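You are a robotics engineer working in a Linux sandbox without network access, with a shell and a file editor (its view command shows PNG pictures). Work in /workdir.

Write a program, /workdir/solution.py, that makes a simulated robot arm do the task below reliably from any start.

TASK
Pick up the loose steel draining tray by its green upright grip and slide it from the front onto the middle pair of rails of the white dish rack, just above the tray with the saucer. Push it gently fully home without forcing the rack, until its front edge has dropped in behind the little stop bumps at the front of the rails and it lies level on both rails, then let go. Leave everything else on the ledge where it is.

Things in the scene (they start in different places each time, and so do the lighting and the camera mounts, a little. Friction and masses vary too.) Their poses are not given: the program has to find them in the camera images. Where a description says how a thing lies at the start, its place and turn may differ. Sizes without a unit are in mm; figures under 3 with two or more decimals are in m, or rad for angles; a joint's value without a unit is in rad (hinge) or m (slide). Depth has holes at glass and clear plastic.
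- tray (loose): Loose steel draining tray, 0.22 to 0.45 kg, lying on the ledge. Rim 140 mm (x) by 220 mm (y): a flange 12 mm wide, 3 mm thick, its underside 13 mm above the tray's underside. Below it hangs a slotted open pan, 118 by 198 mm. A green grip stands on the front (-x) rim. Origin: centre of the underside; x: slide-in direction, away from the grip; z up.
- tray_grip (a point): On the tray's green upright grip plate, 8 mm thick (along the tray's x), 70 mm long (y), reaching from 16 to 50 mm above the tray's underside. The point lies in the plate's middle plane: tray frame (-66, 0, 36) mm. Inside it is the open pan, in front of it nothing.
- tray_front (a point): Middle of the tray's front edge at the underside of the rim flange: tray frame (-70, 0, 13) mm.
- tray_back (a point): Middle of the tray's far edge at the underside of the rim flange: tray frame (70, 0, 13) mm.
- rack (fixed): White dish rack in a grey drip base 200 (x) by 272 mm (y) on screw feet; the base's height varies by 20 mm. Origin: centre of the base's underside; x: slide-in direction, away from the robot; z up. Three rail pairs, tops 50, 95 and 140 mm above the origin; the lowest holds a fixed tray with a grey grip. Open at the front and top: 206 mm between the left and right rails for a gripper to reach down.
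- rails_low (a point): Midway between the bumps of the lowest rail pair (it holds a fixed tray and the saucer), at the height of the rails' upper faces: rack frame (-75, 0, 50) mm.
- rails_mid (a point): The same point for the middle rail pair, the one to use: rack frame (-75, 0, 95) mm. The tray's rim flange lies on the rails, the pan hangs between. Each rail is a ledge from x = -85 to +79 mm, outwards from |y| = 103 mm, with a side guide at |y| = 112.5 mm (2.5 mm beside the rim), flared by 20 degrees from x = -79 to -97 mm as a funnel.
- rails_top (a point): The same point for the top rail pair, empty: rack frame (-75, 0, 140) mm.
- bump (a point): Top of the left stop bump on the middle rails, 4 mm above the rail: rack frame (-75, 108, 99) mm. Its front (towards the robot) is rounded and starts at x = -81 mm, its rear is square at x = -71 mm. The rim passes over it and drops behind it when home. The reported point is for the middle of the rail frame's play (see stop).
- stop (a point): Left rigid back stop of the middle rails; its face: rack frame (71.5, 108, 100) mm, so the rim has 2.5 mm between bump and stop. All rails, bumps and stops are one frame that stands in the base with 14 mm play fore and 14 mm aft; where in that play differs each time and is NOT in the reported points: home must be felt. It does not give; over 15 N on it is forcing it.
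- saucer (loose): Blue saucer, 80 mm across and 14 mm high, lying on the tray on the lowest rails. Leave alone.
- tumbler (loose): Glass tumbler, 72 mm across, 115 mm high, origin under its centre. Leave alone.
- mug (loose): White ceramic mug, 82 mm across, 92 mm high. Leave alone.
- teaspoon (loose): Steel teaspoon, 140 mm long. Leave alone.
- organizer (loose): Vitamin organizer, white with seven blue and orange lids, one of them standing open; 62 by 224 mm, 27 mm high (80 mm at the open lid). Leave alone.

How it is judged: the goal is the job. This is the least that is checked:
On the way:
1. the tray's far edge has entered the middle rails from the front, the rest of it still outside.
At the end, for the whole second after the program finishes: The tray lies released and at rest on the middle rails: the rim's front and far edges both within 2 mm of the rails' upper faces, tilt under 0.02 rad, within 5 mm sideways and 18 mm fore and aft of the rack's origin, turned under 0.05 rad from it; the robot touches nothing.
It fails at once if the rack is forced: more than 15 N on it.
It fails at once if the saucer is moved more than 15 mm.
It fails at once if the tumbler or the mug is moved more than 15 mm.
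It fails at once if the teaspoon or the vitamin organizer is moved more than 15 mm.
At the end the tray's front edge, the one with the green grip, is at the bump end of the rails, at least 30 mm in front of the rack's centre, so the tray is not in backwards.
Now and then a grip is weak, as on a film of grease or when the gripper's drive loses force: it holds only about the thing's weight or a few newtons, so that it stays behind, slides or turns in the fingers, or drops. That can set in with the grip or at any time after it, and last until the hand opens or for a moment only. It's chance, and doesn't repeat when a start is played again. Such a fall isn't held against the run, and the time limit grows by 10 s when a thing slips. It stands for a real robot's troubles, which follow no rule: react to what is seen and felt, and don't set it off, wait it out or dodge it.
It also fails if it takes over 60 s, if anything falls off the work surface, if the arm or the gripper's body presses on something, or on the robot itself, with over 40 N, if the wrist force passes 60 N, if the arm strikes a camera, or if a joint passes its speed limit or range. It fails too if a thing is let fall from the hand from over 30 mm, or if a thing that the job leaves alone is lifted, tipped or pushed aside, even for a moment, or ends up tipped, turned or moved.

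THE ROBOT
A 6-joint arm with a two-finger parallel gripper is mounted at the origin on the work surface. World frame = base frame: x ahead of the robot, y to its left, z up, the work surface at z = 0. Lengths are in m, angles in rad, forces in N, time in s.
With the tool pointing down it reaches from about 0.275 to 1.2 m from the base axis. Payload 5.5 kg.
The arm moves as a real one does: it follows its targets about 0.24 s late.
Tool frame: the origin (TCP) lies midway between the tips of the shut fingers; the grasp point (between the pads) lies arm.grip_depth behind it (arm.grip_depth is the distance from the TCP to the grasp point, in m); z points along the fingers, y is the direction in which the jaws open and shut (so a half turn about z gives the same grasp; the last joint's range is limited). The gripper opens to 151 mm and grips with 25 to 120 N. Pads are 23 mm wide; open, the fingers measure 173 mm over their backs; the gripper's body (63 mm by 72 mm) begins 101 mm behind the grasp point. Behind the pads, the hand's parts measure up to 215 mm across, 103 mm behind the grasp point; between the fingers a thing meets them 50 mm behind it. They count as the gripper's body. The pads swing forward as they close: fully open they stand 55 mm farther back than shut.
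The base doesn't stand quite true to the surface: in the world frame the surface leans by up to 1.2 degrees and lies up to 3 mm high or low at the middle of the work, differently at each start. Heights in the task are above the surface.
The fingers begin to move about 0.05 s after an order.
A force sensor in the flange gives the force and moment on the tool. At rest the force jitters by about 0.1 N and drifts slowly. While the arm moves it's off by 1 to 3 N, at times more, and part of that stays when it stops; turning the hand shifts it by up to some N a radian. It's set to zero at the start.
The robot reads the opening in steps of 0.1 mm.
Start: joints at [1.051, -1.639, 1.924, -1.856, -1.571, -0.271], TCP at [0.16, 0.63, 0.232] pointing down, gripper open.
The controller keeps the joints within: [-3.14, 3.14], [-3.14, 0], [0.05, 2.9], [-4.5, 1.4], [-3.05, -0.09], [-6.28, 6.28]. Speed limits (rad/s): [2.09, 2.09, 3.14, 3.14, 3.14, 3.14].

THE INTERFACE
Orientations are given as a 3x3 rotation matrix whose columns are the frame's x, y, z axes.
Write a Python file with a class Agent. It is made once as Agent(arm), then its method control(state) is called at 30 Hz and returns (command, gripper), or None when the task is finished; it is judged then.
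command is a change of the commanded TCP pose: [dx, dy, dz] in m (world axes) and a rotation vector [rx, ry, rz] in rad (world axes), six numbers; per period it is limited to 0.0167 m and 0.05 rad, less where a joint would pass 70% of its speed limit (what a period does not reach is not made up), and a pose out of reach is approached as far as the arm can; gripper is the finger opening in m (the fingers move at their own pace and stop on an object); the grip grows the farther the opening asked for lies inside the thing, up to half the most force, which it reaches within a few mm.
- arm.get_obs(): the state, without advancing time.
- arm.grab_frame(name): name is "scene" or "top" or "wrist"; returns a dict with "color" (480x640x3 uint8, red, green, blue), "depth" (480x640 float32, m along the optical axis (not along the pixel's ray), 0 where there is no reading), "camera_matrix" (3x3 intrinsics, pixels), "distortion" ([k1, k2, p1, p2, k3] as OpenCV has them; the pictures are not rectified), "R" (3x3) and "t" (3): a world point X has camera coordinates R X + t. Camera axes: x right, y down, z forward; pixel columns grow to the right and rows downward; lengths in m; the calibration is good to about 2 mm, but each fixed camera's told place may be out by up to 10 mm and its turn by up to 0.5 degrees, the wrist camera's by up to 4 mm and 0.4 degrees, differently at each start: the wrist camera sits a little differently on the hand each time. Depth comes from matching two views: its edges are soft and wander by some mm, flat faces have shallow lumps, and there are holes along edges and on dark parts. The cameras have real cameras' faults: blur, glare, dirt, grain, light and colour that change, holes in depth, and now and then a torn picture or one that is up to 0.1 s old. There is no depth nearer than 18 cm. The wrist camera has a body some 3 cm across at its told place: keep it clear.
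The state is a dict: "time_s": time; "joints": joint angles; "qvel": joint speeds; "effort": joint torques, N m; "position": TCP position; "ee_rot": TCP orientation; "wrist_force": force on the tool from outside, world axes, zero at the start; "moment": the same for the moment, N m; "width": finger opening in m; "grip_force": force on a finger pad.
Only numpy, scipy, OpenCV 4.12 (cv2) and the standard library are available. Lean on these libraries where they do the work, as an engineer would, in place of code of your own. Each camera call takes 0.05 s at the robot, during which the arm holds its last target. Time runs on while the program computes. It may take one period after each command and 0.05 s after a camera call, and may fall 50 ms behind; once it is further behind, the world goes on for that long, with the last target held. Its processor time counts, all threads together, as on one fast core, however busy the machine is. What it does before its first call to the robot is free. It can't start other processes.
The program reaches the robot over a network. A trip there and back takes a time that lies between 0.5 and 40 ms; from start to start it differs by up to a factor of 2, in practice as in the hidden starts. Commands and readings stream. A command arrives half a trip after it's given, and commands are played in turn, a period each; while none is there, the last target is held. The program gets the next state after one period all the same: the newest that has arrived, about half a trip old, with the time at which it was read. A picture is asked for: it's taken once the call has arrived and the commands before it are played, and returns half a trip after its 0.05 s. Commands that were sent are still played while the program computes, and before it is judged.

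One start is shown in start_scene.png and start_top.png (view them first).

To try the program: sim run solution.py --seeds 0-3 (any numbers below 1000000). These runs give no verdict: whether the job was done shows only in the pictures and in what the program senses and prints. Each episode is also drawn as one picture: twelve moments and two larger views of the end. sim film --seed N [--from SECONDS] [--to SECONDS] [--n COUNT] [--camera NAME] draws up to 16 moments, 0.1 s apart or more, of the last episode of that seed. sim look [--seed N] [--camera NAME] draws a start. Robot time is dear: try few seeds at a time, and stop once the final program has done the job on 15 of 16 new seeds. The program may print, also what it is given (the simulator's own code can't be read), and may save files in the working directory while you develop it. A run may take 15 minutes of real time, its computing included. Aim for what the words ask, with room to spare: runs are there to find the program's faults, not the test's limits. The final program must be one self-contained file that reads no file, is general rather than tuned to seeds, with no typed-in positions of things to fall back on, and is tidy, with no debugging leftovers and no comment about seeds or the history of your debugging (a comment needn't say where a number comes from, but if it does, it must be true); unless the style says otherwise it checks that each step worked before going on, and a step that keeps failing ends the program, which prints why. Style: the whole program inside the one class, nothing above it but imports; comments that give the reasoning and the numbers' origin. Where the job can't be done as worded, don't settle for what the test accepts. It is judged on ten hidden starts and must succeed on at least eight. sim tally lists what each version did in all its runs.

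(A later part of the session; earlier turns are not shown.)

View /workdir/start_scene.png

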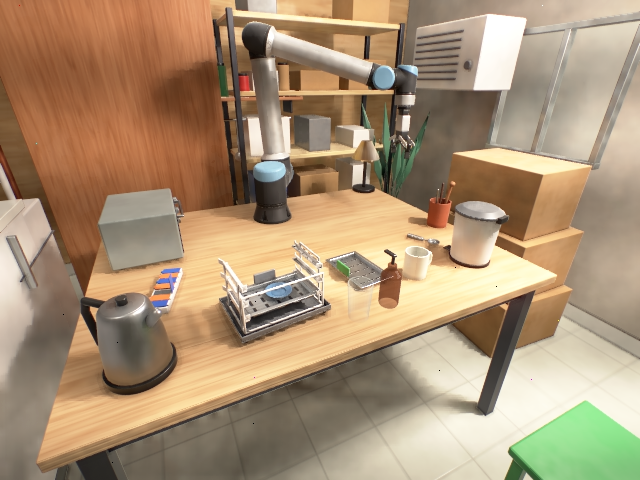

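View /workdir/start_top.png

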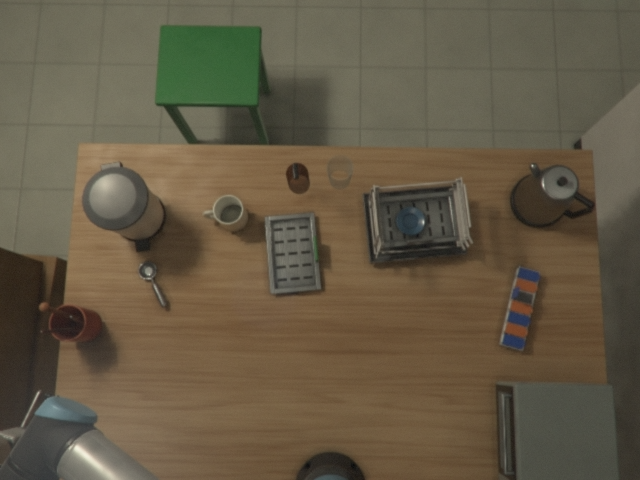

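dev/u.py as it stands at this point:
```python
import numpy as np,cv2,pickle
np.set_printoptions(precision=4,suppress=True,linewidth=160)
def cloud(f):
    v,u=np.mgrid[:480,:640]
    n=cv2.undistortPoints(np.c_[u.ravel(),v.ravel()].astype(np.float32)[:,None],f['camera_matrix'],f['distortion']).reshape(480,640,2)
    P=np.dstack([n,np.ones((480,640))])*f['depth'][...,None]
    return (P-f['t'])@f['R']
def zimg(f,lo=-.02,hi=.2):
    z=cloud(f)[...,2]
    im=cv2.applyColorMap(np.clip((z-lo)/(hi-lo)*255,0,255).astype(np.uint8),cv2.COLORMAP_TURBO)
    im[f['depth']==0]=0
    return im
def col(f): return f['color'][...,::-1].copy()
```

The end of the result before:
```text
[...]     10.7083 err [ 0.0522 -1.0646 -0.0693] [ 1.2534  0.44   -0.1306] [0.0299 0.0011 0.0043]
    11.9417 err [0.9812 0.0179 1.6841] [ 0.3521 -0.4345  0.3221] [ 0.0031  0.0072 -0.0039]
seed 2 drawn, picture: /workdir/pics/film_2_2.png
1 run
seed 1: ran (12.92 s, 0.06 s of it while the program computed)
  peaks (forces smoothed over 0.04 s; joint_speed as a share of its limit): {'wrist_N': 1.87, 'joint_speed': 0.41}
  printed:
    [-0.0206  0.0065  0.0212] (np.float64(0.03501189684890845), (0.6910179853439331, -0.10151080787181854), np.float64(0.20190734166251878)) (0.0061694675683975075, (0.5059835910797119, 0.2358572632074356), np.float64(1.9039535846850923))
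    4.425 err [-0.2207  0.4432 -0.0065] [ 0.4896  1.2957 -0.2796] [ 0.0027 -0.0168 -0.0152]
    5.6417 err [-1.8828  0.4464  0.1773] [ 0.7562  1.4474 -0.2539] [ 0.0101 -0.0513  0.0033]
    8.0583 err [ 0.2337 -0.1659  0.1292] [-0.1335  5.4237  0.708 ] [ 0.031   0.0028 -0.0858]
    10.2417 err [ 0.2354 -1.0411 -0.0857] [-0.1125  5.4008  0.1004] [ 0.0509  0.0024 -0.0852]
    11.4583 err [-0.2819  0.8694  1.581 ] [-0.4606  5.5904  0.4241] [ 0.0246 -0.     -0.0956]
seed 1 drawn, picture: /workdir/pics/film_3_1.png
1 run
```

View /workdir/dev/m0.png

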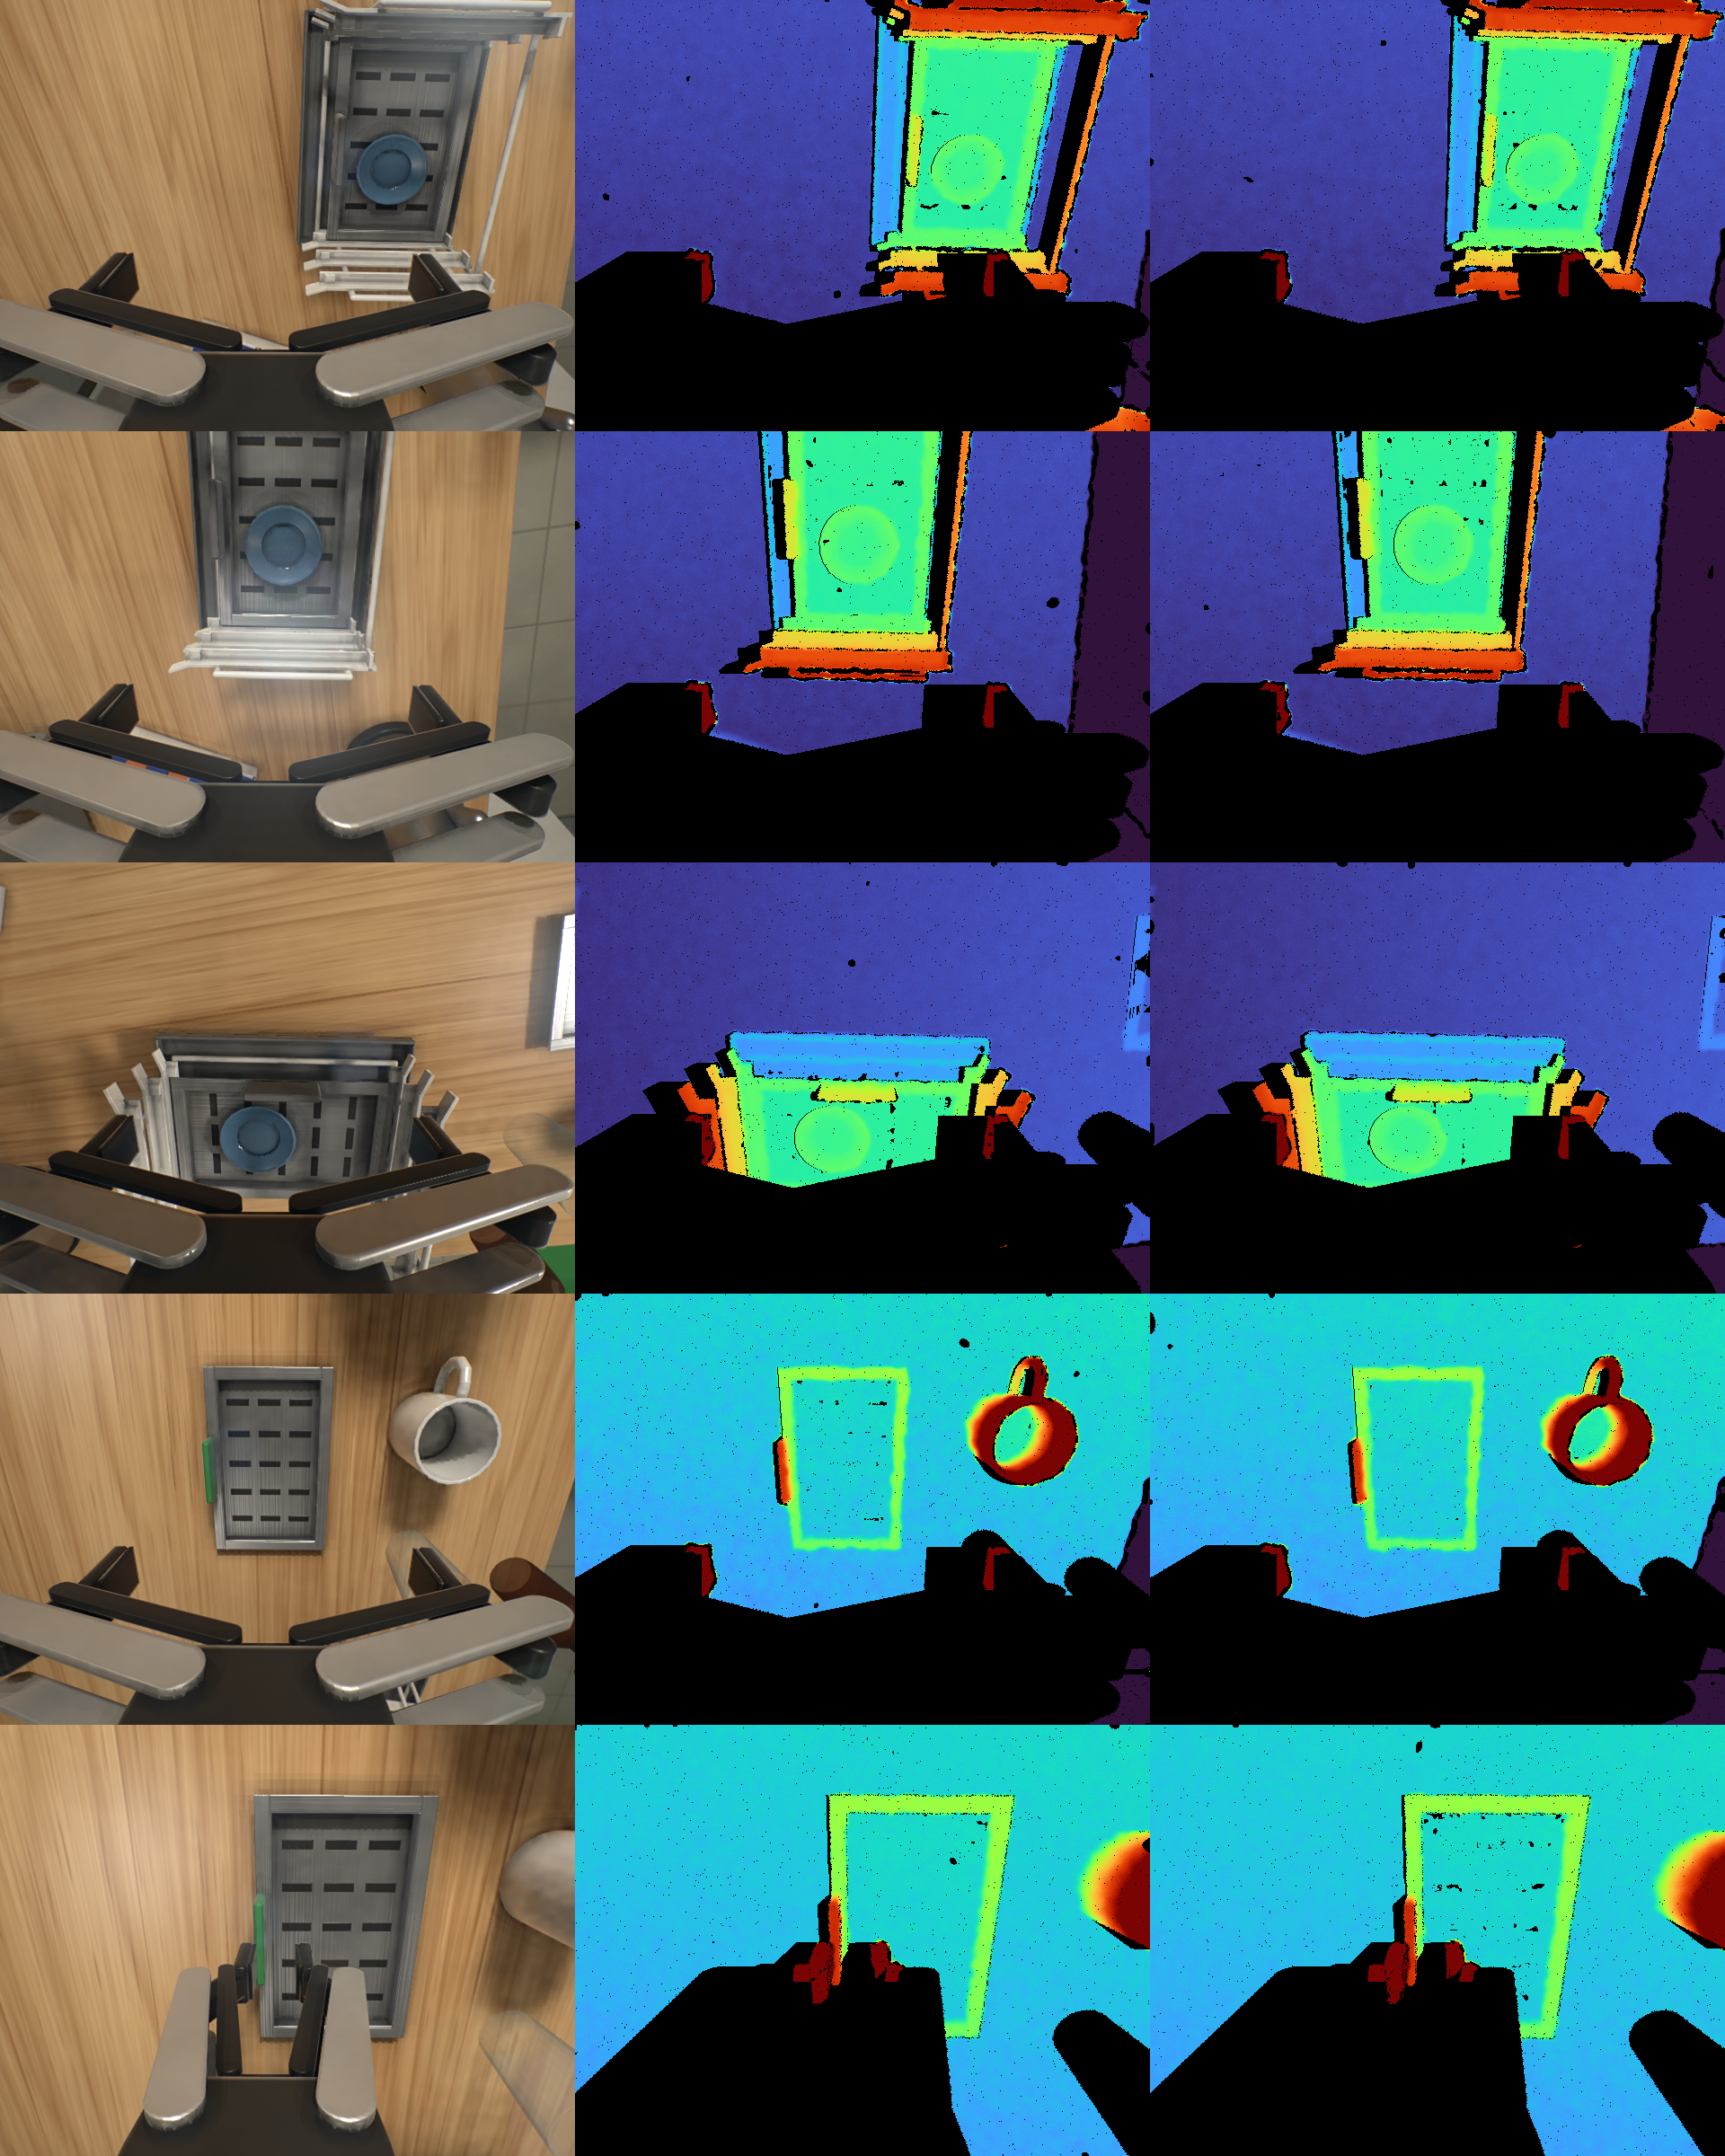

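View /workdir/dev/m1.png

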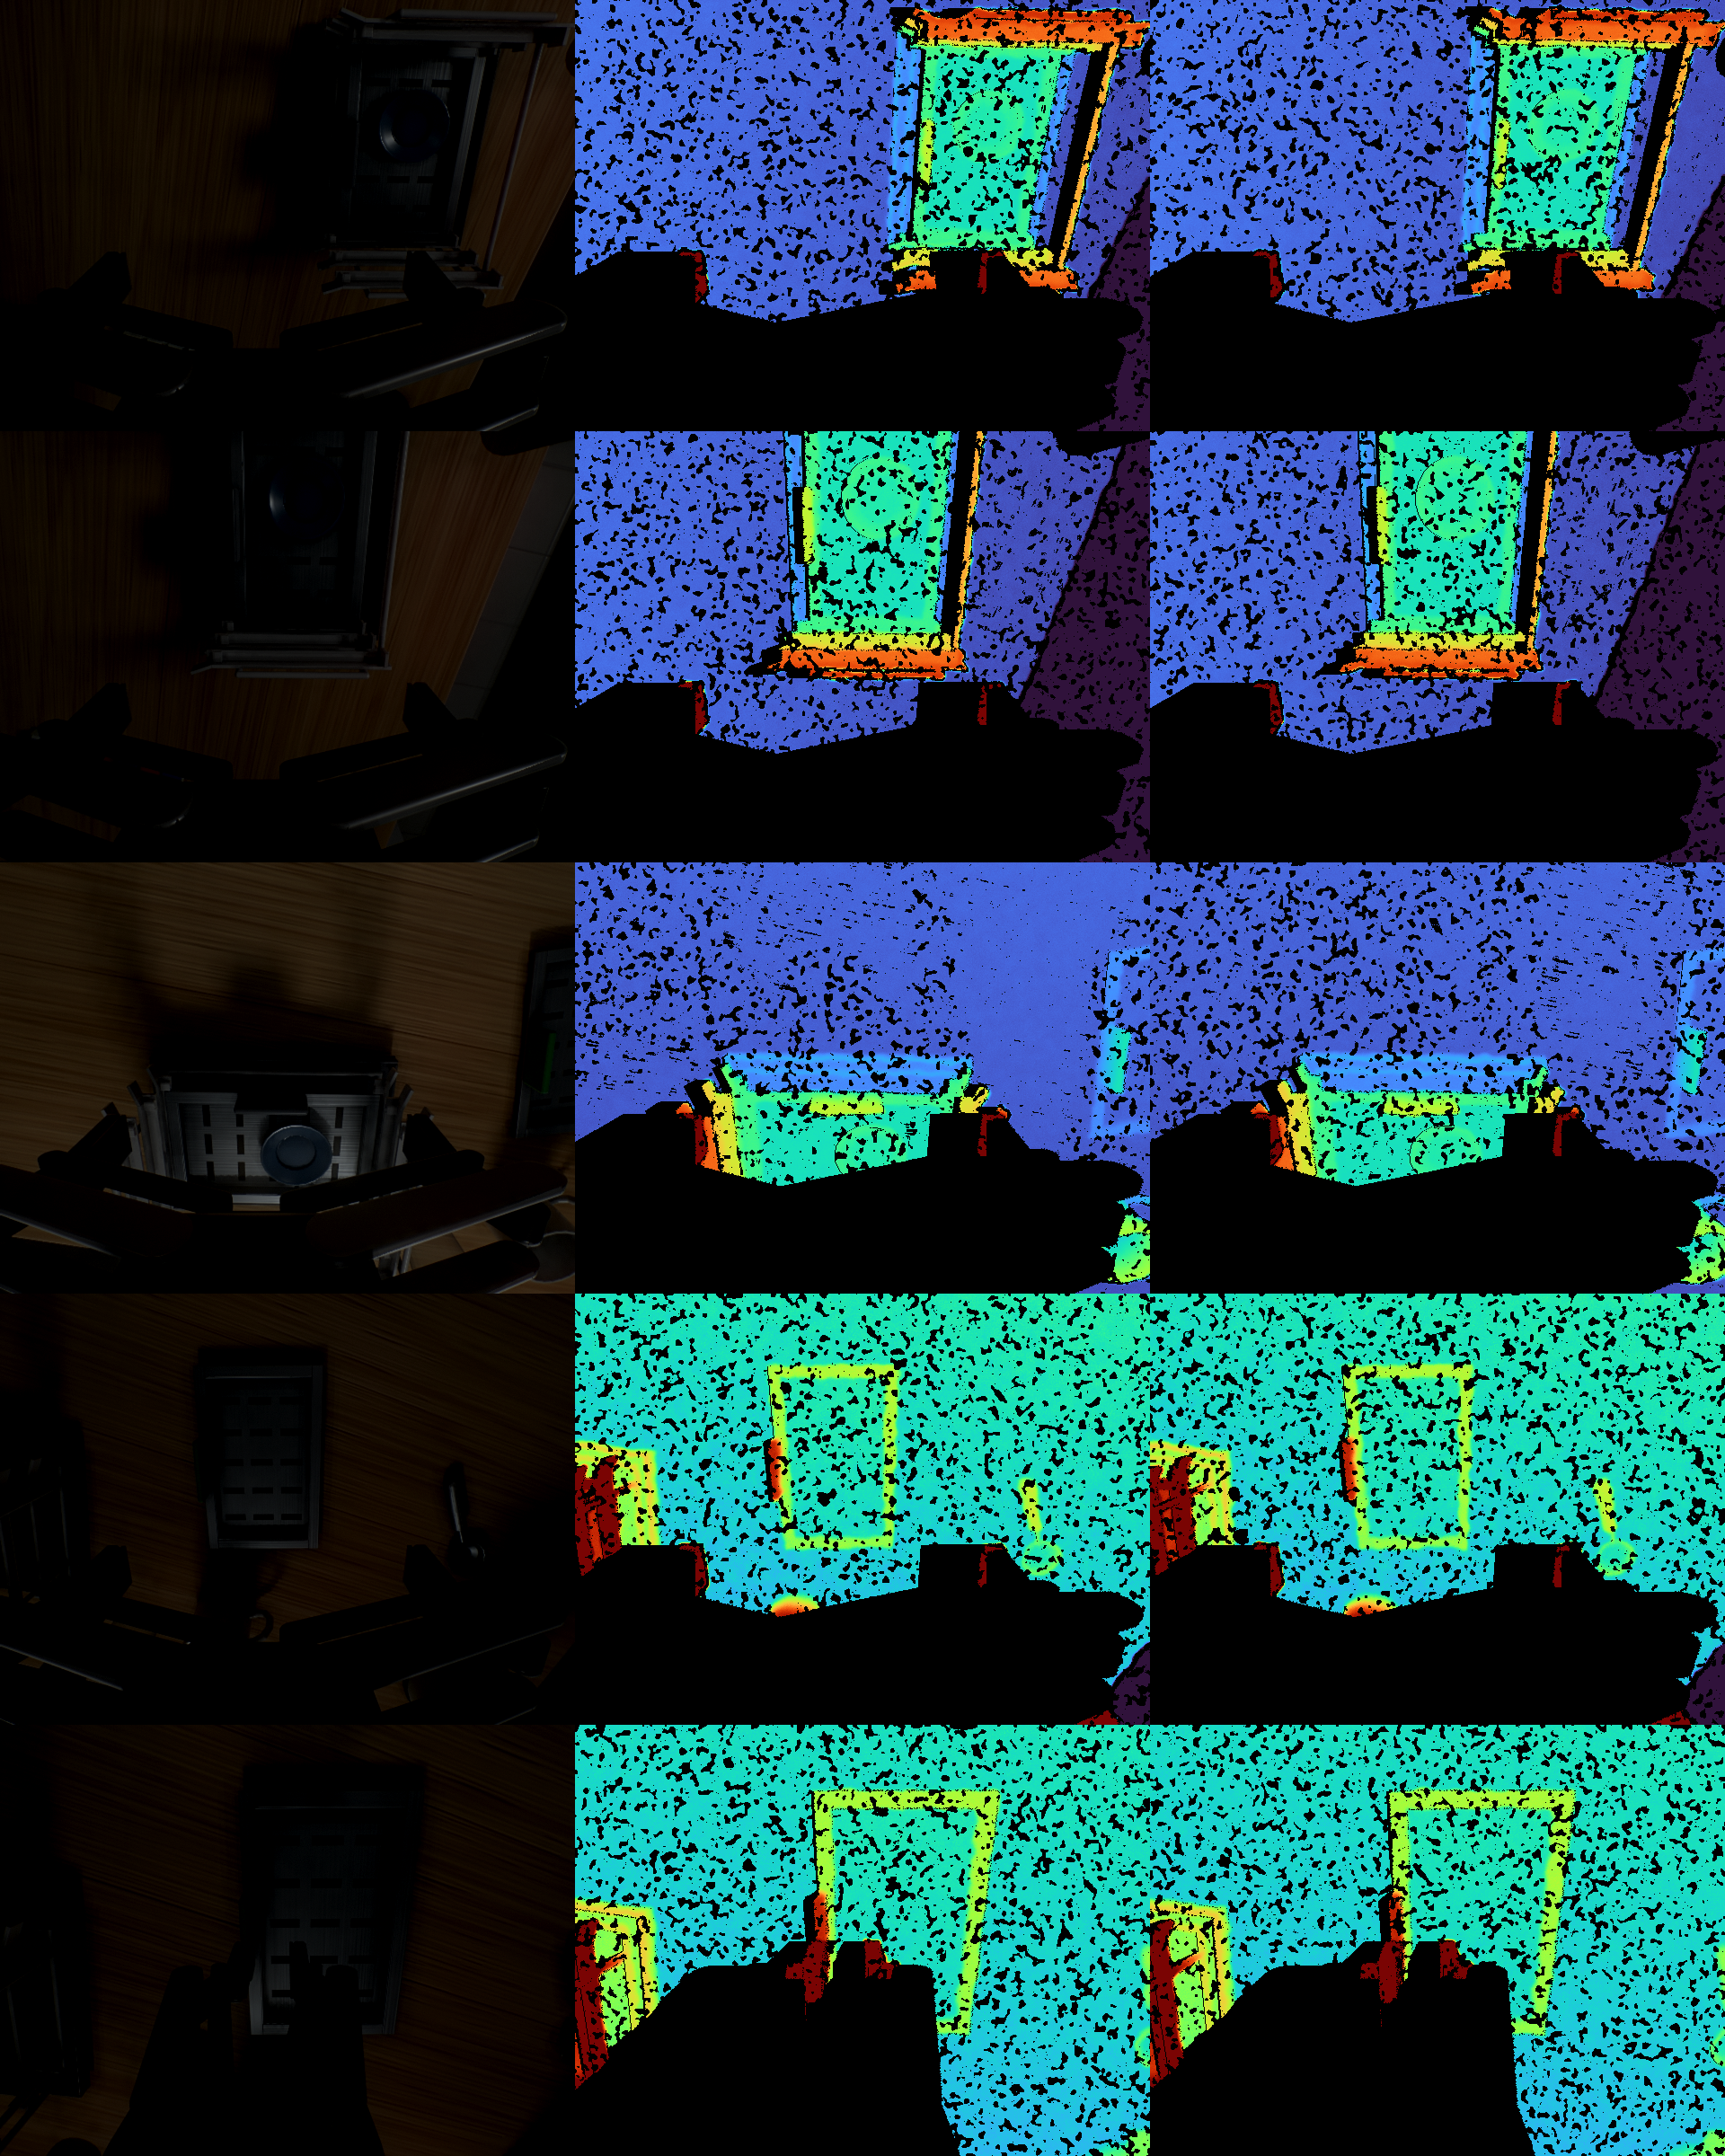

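```bash
cd /workdir/dev; cat > f1.py <<'E'
from u import *
from scipy.spatial.transform import Rotation as Rot
from scipy.optimize import least_squares
B=np.array([[-59,59,-99,99,0,2],[-70,-58,-110,110,13,16],[58,70,-110,110,13,16],[-70,70,98,110,13,16],[-70,70,-110,-98,13,16],
[-59,-57.5,-99,99,0,14],[57.5,59,-99,99,0,14],[-59,59,97.5,99,0,14],[-59,59,-99,-97.5,0,14],[-70,-62,-35,35,16,50]])/1e3
c=(B[:,::2]+B[:,1::2])/2;h=(B[:,1::2]-B[:,::2])/2
def sdf(Q):
    d=abs(Q[:,None]-c)-h
    return (np.linalg.norm(np.maximum(d,0),axis=2)+np.minimum(d.max(2),0)).min(1)
def fit(P,R,p):
    for gate in(.012,.008,.004,.003):
        Q=(P-p)@R;Q=Q[(abs(Q[:,0])<.09)&(abs(Q[:,1])<.13)&(Q[:,2]>-.02)&(Q[:,2]<.07)];Q=Q[::max(1,len(Q)//5000)]
        Q=Q[sdf(Q)<gate]
        x=least_squares(lambda x:sdf((Q-x[:3])@Rot.from_rotvec(x[3:]).as_matrix()),np.zeros(6),loss='soft_l1',f_scale=gate/4).x
        p=p+R@x[:3];R=R@Rot.from_rotvec(x[3:]).as_matrix()
    return R,p
def plot(Q,a,b,ra,rb,k,rk,S=4):
    im=np.zeros((int((rb[1]-rb[0])*S),int((ra[1]-ra[0])*S),3),np.uint8);Q=Q*1e3
    for g in range(-200,200,10):
        cl=(90,)*3 if g%50==0 else (45,)*3
        cv2.line(im,(int((g-ra[0])*S),0),(int((g-ra[0])*S),5000),cl);cv2.line(im,(0,int((rb[1]-g)*S)),(5000,int((rb[1]-g)*S)),cl)
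    Q=Q[np.argsort(Q[:,k])];u=((Q[:,a]-ra[0])*S).astype(int);v=((rb[1]-Q[:,b])*S).astype(int)
    m=(u>=0)&(u<im.shape[1])&(v>=0)&(v<im.shape[0])&(Q[:,k]>rk[0])&(Q[:,k]<rk[1])
    im[v[m],u[m]]=cv2.applyColorMap(((Q[m,k]-rk[0])/(rk[1]-rk[0])*225+30).astype(np.uint8)[:,None],cv2.COLORMAP_TURBO)[:,0]
    for g in range(-200,200,50):
        cv2.putText(im,str(g),(int((g-ra[0])*S),12),0,.45,(255,)*3);cv2.putText(im,str(g),(0,int((rb[1]-g)*S)),0,.45,(255,)*3)
    return im
if __name__=='__main__':
  for i in(0,1):
    D=pickle.load(open(f'v{i}.pkl','rb'));rc,ra,tc,ta=D['coarse'];A=[]
    for k in['r0','r0b','r1','r1b','r2','r2b']:
        P=cloud(D[k])[D[k]['depth']>0]
        z=np.percentile(P[np.linalg.norm(P[:,:2]-rc,axis=1)<.07,2],30)
        R,p=fit(P,Rot.from_euler('z',ra).as_matrix(),np.r_[rc,z-.002])
        R,p=fit(P,R,p)
        print(k,p*1e3,Rot.from_matrix(R).as_euler('xyz'))
        A.append((P-p)@R+[0,0,.037])
    Q=np.vstack(A)
    cv2.imwrite(f'm{i}.png',np.hstack([np.vstack([plot(Q,1,0,(-145,145),(-120,120),2,(0,180)),plot(Q,1,2,(-145,145),(0,180),0,(-60,60))]),np.vstack([plot(Q,0,2,(-120,120),(-30,180),1,(-90,90)),plot(Q,0,2,(-120,120),(-30,180),1,(-135,-100))])]))
  D=pickle.load(open(f'v0.pkl','rb'))
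  cv2.imwrite('m.png',np.vstack([cv2.resize(col(D[k])[y:y+100,x:x+280],None,fx=5,fy=5,interpolation=cv2.INTER_CUBIC) for k,x,y in[('r0',300,245),('r1',165,190),('r2',90,200)]]))
E
python3 f1.py
```

View /workdir/dev/m0.png

View /workdir/dev/m1.png

View /workdir/dev/m.png

```text
r0 [ 679.9015 -204.0399   60.9044] [ 0.0094 -0.0054 -0.1708]
r0b [ 680.0195 -203.9222   60.788 ] [ 0.0099 -0.0046 -0.1656]
r1 [ 680.0831 -203.6384   60.5227] [ 0.01   -0.0111 -0.1654]
r1b [ 679.9211 -203.4649   60.7837] [ 0.0103 -0.0104 -0.1643]
r2 [ 682.0634 -200.2311   60.9109] [ 0.0162  0.0038 -0.1682]
r2b [ 682.267  -199.7019   60.9628] [ 0.0164 -0.0001 -0.1629]
r0 [ 683.6409 -109.5473   51.7552] [0.0032 0.0165 0.1851]
r0b [ 683.5236 -109.6636   51.7772] [0.0042 0.0169 0.1848]
r1 [ 683.4422 -109.6856   51.8803] [0.004  0.0182 0.1778]
r1b [ 683.7752 -109.9953   51.8906] [0.0037 0.013  0.1762]
r2 [ 688.7926 -108.3562   51.9872] [ 0.013  -0.0081  0.1831]
r2b [ 688.9493 -108.9552   51.9534] [ 0.014  -0.0072  0.1844]
```

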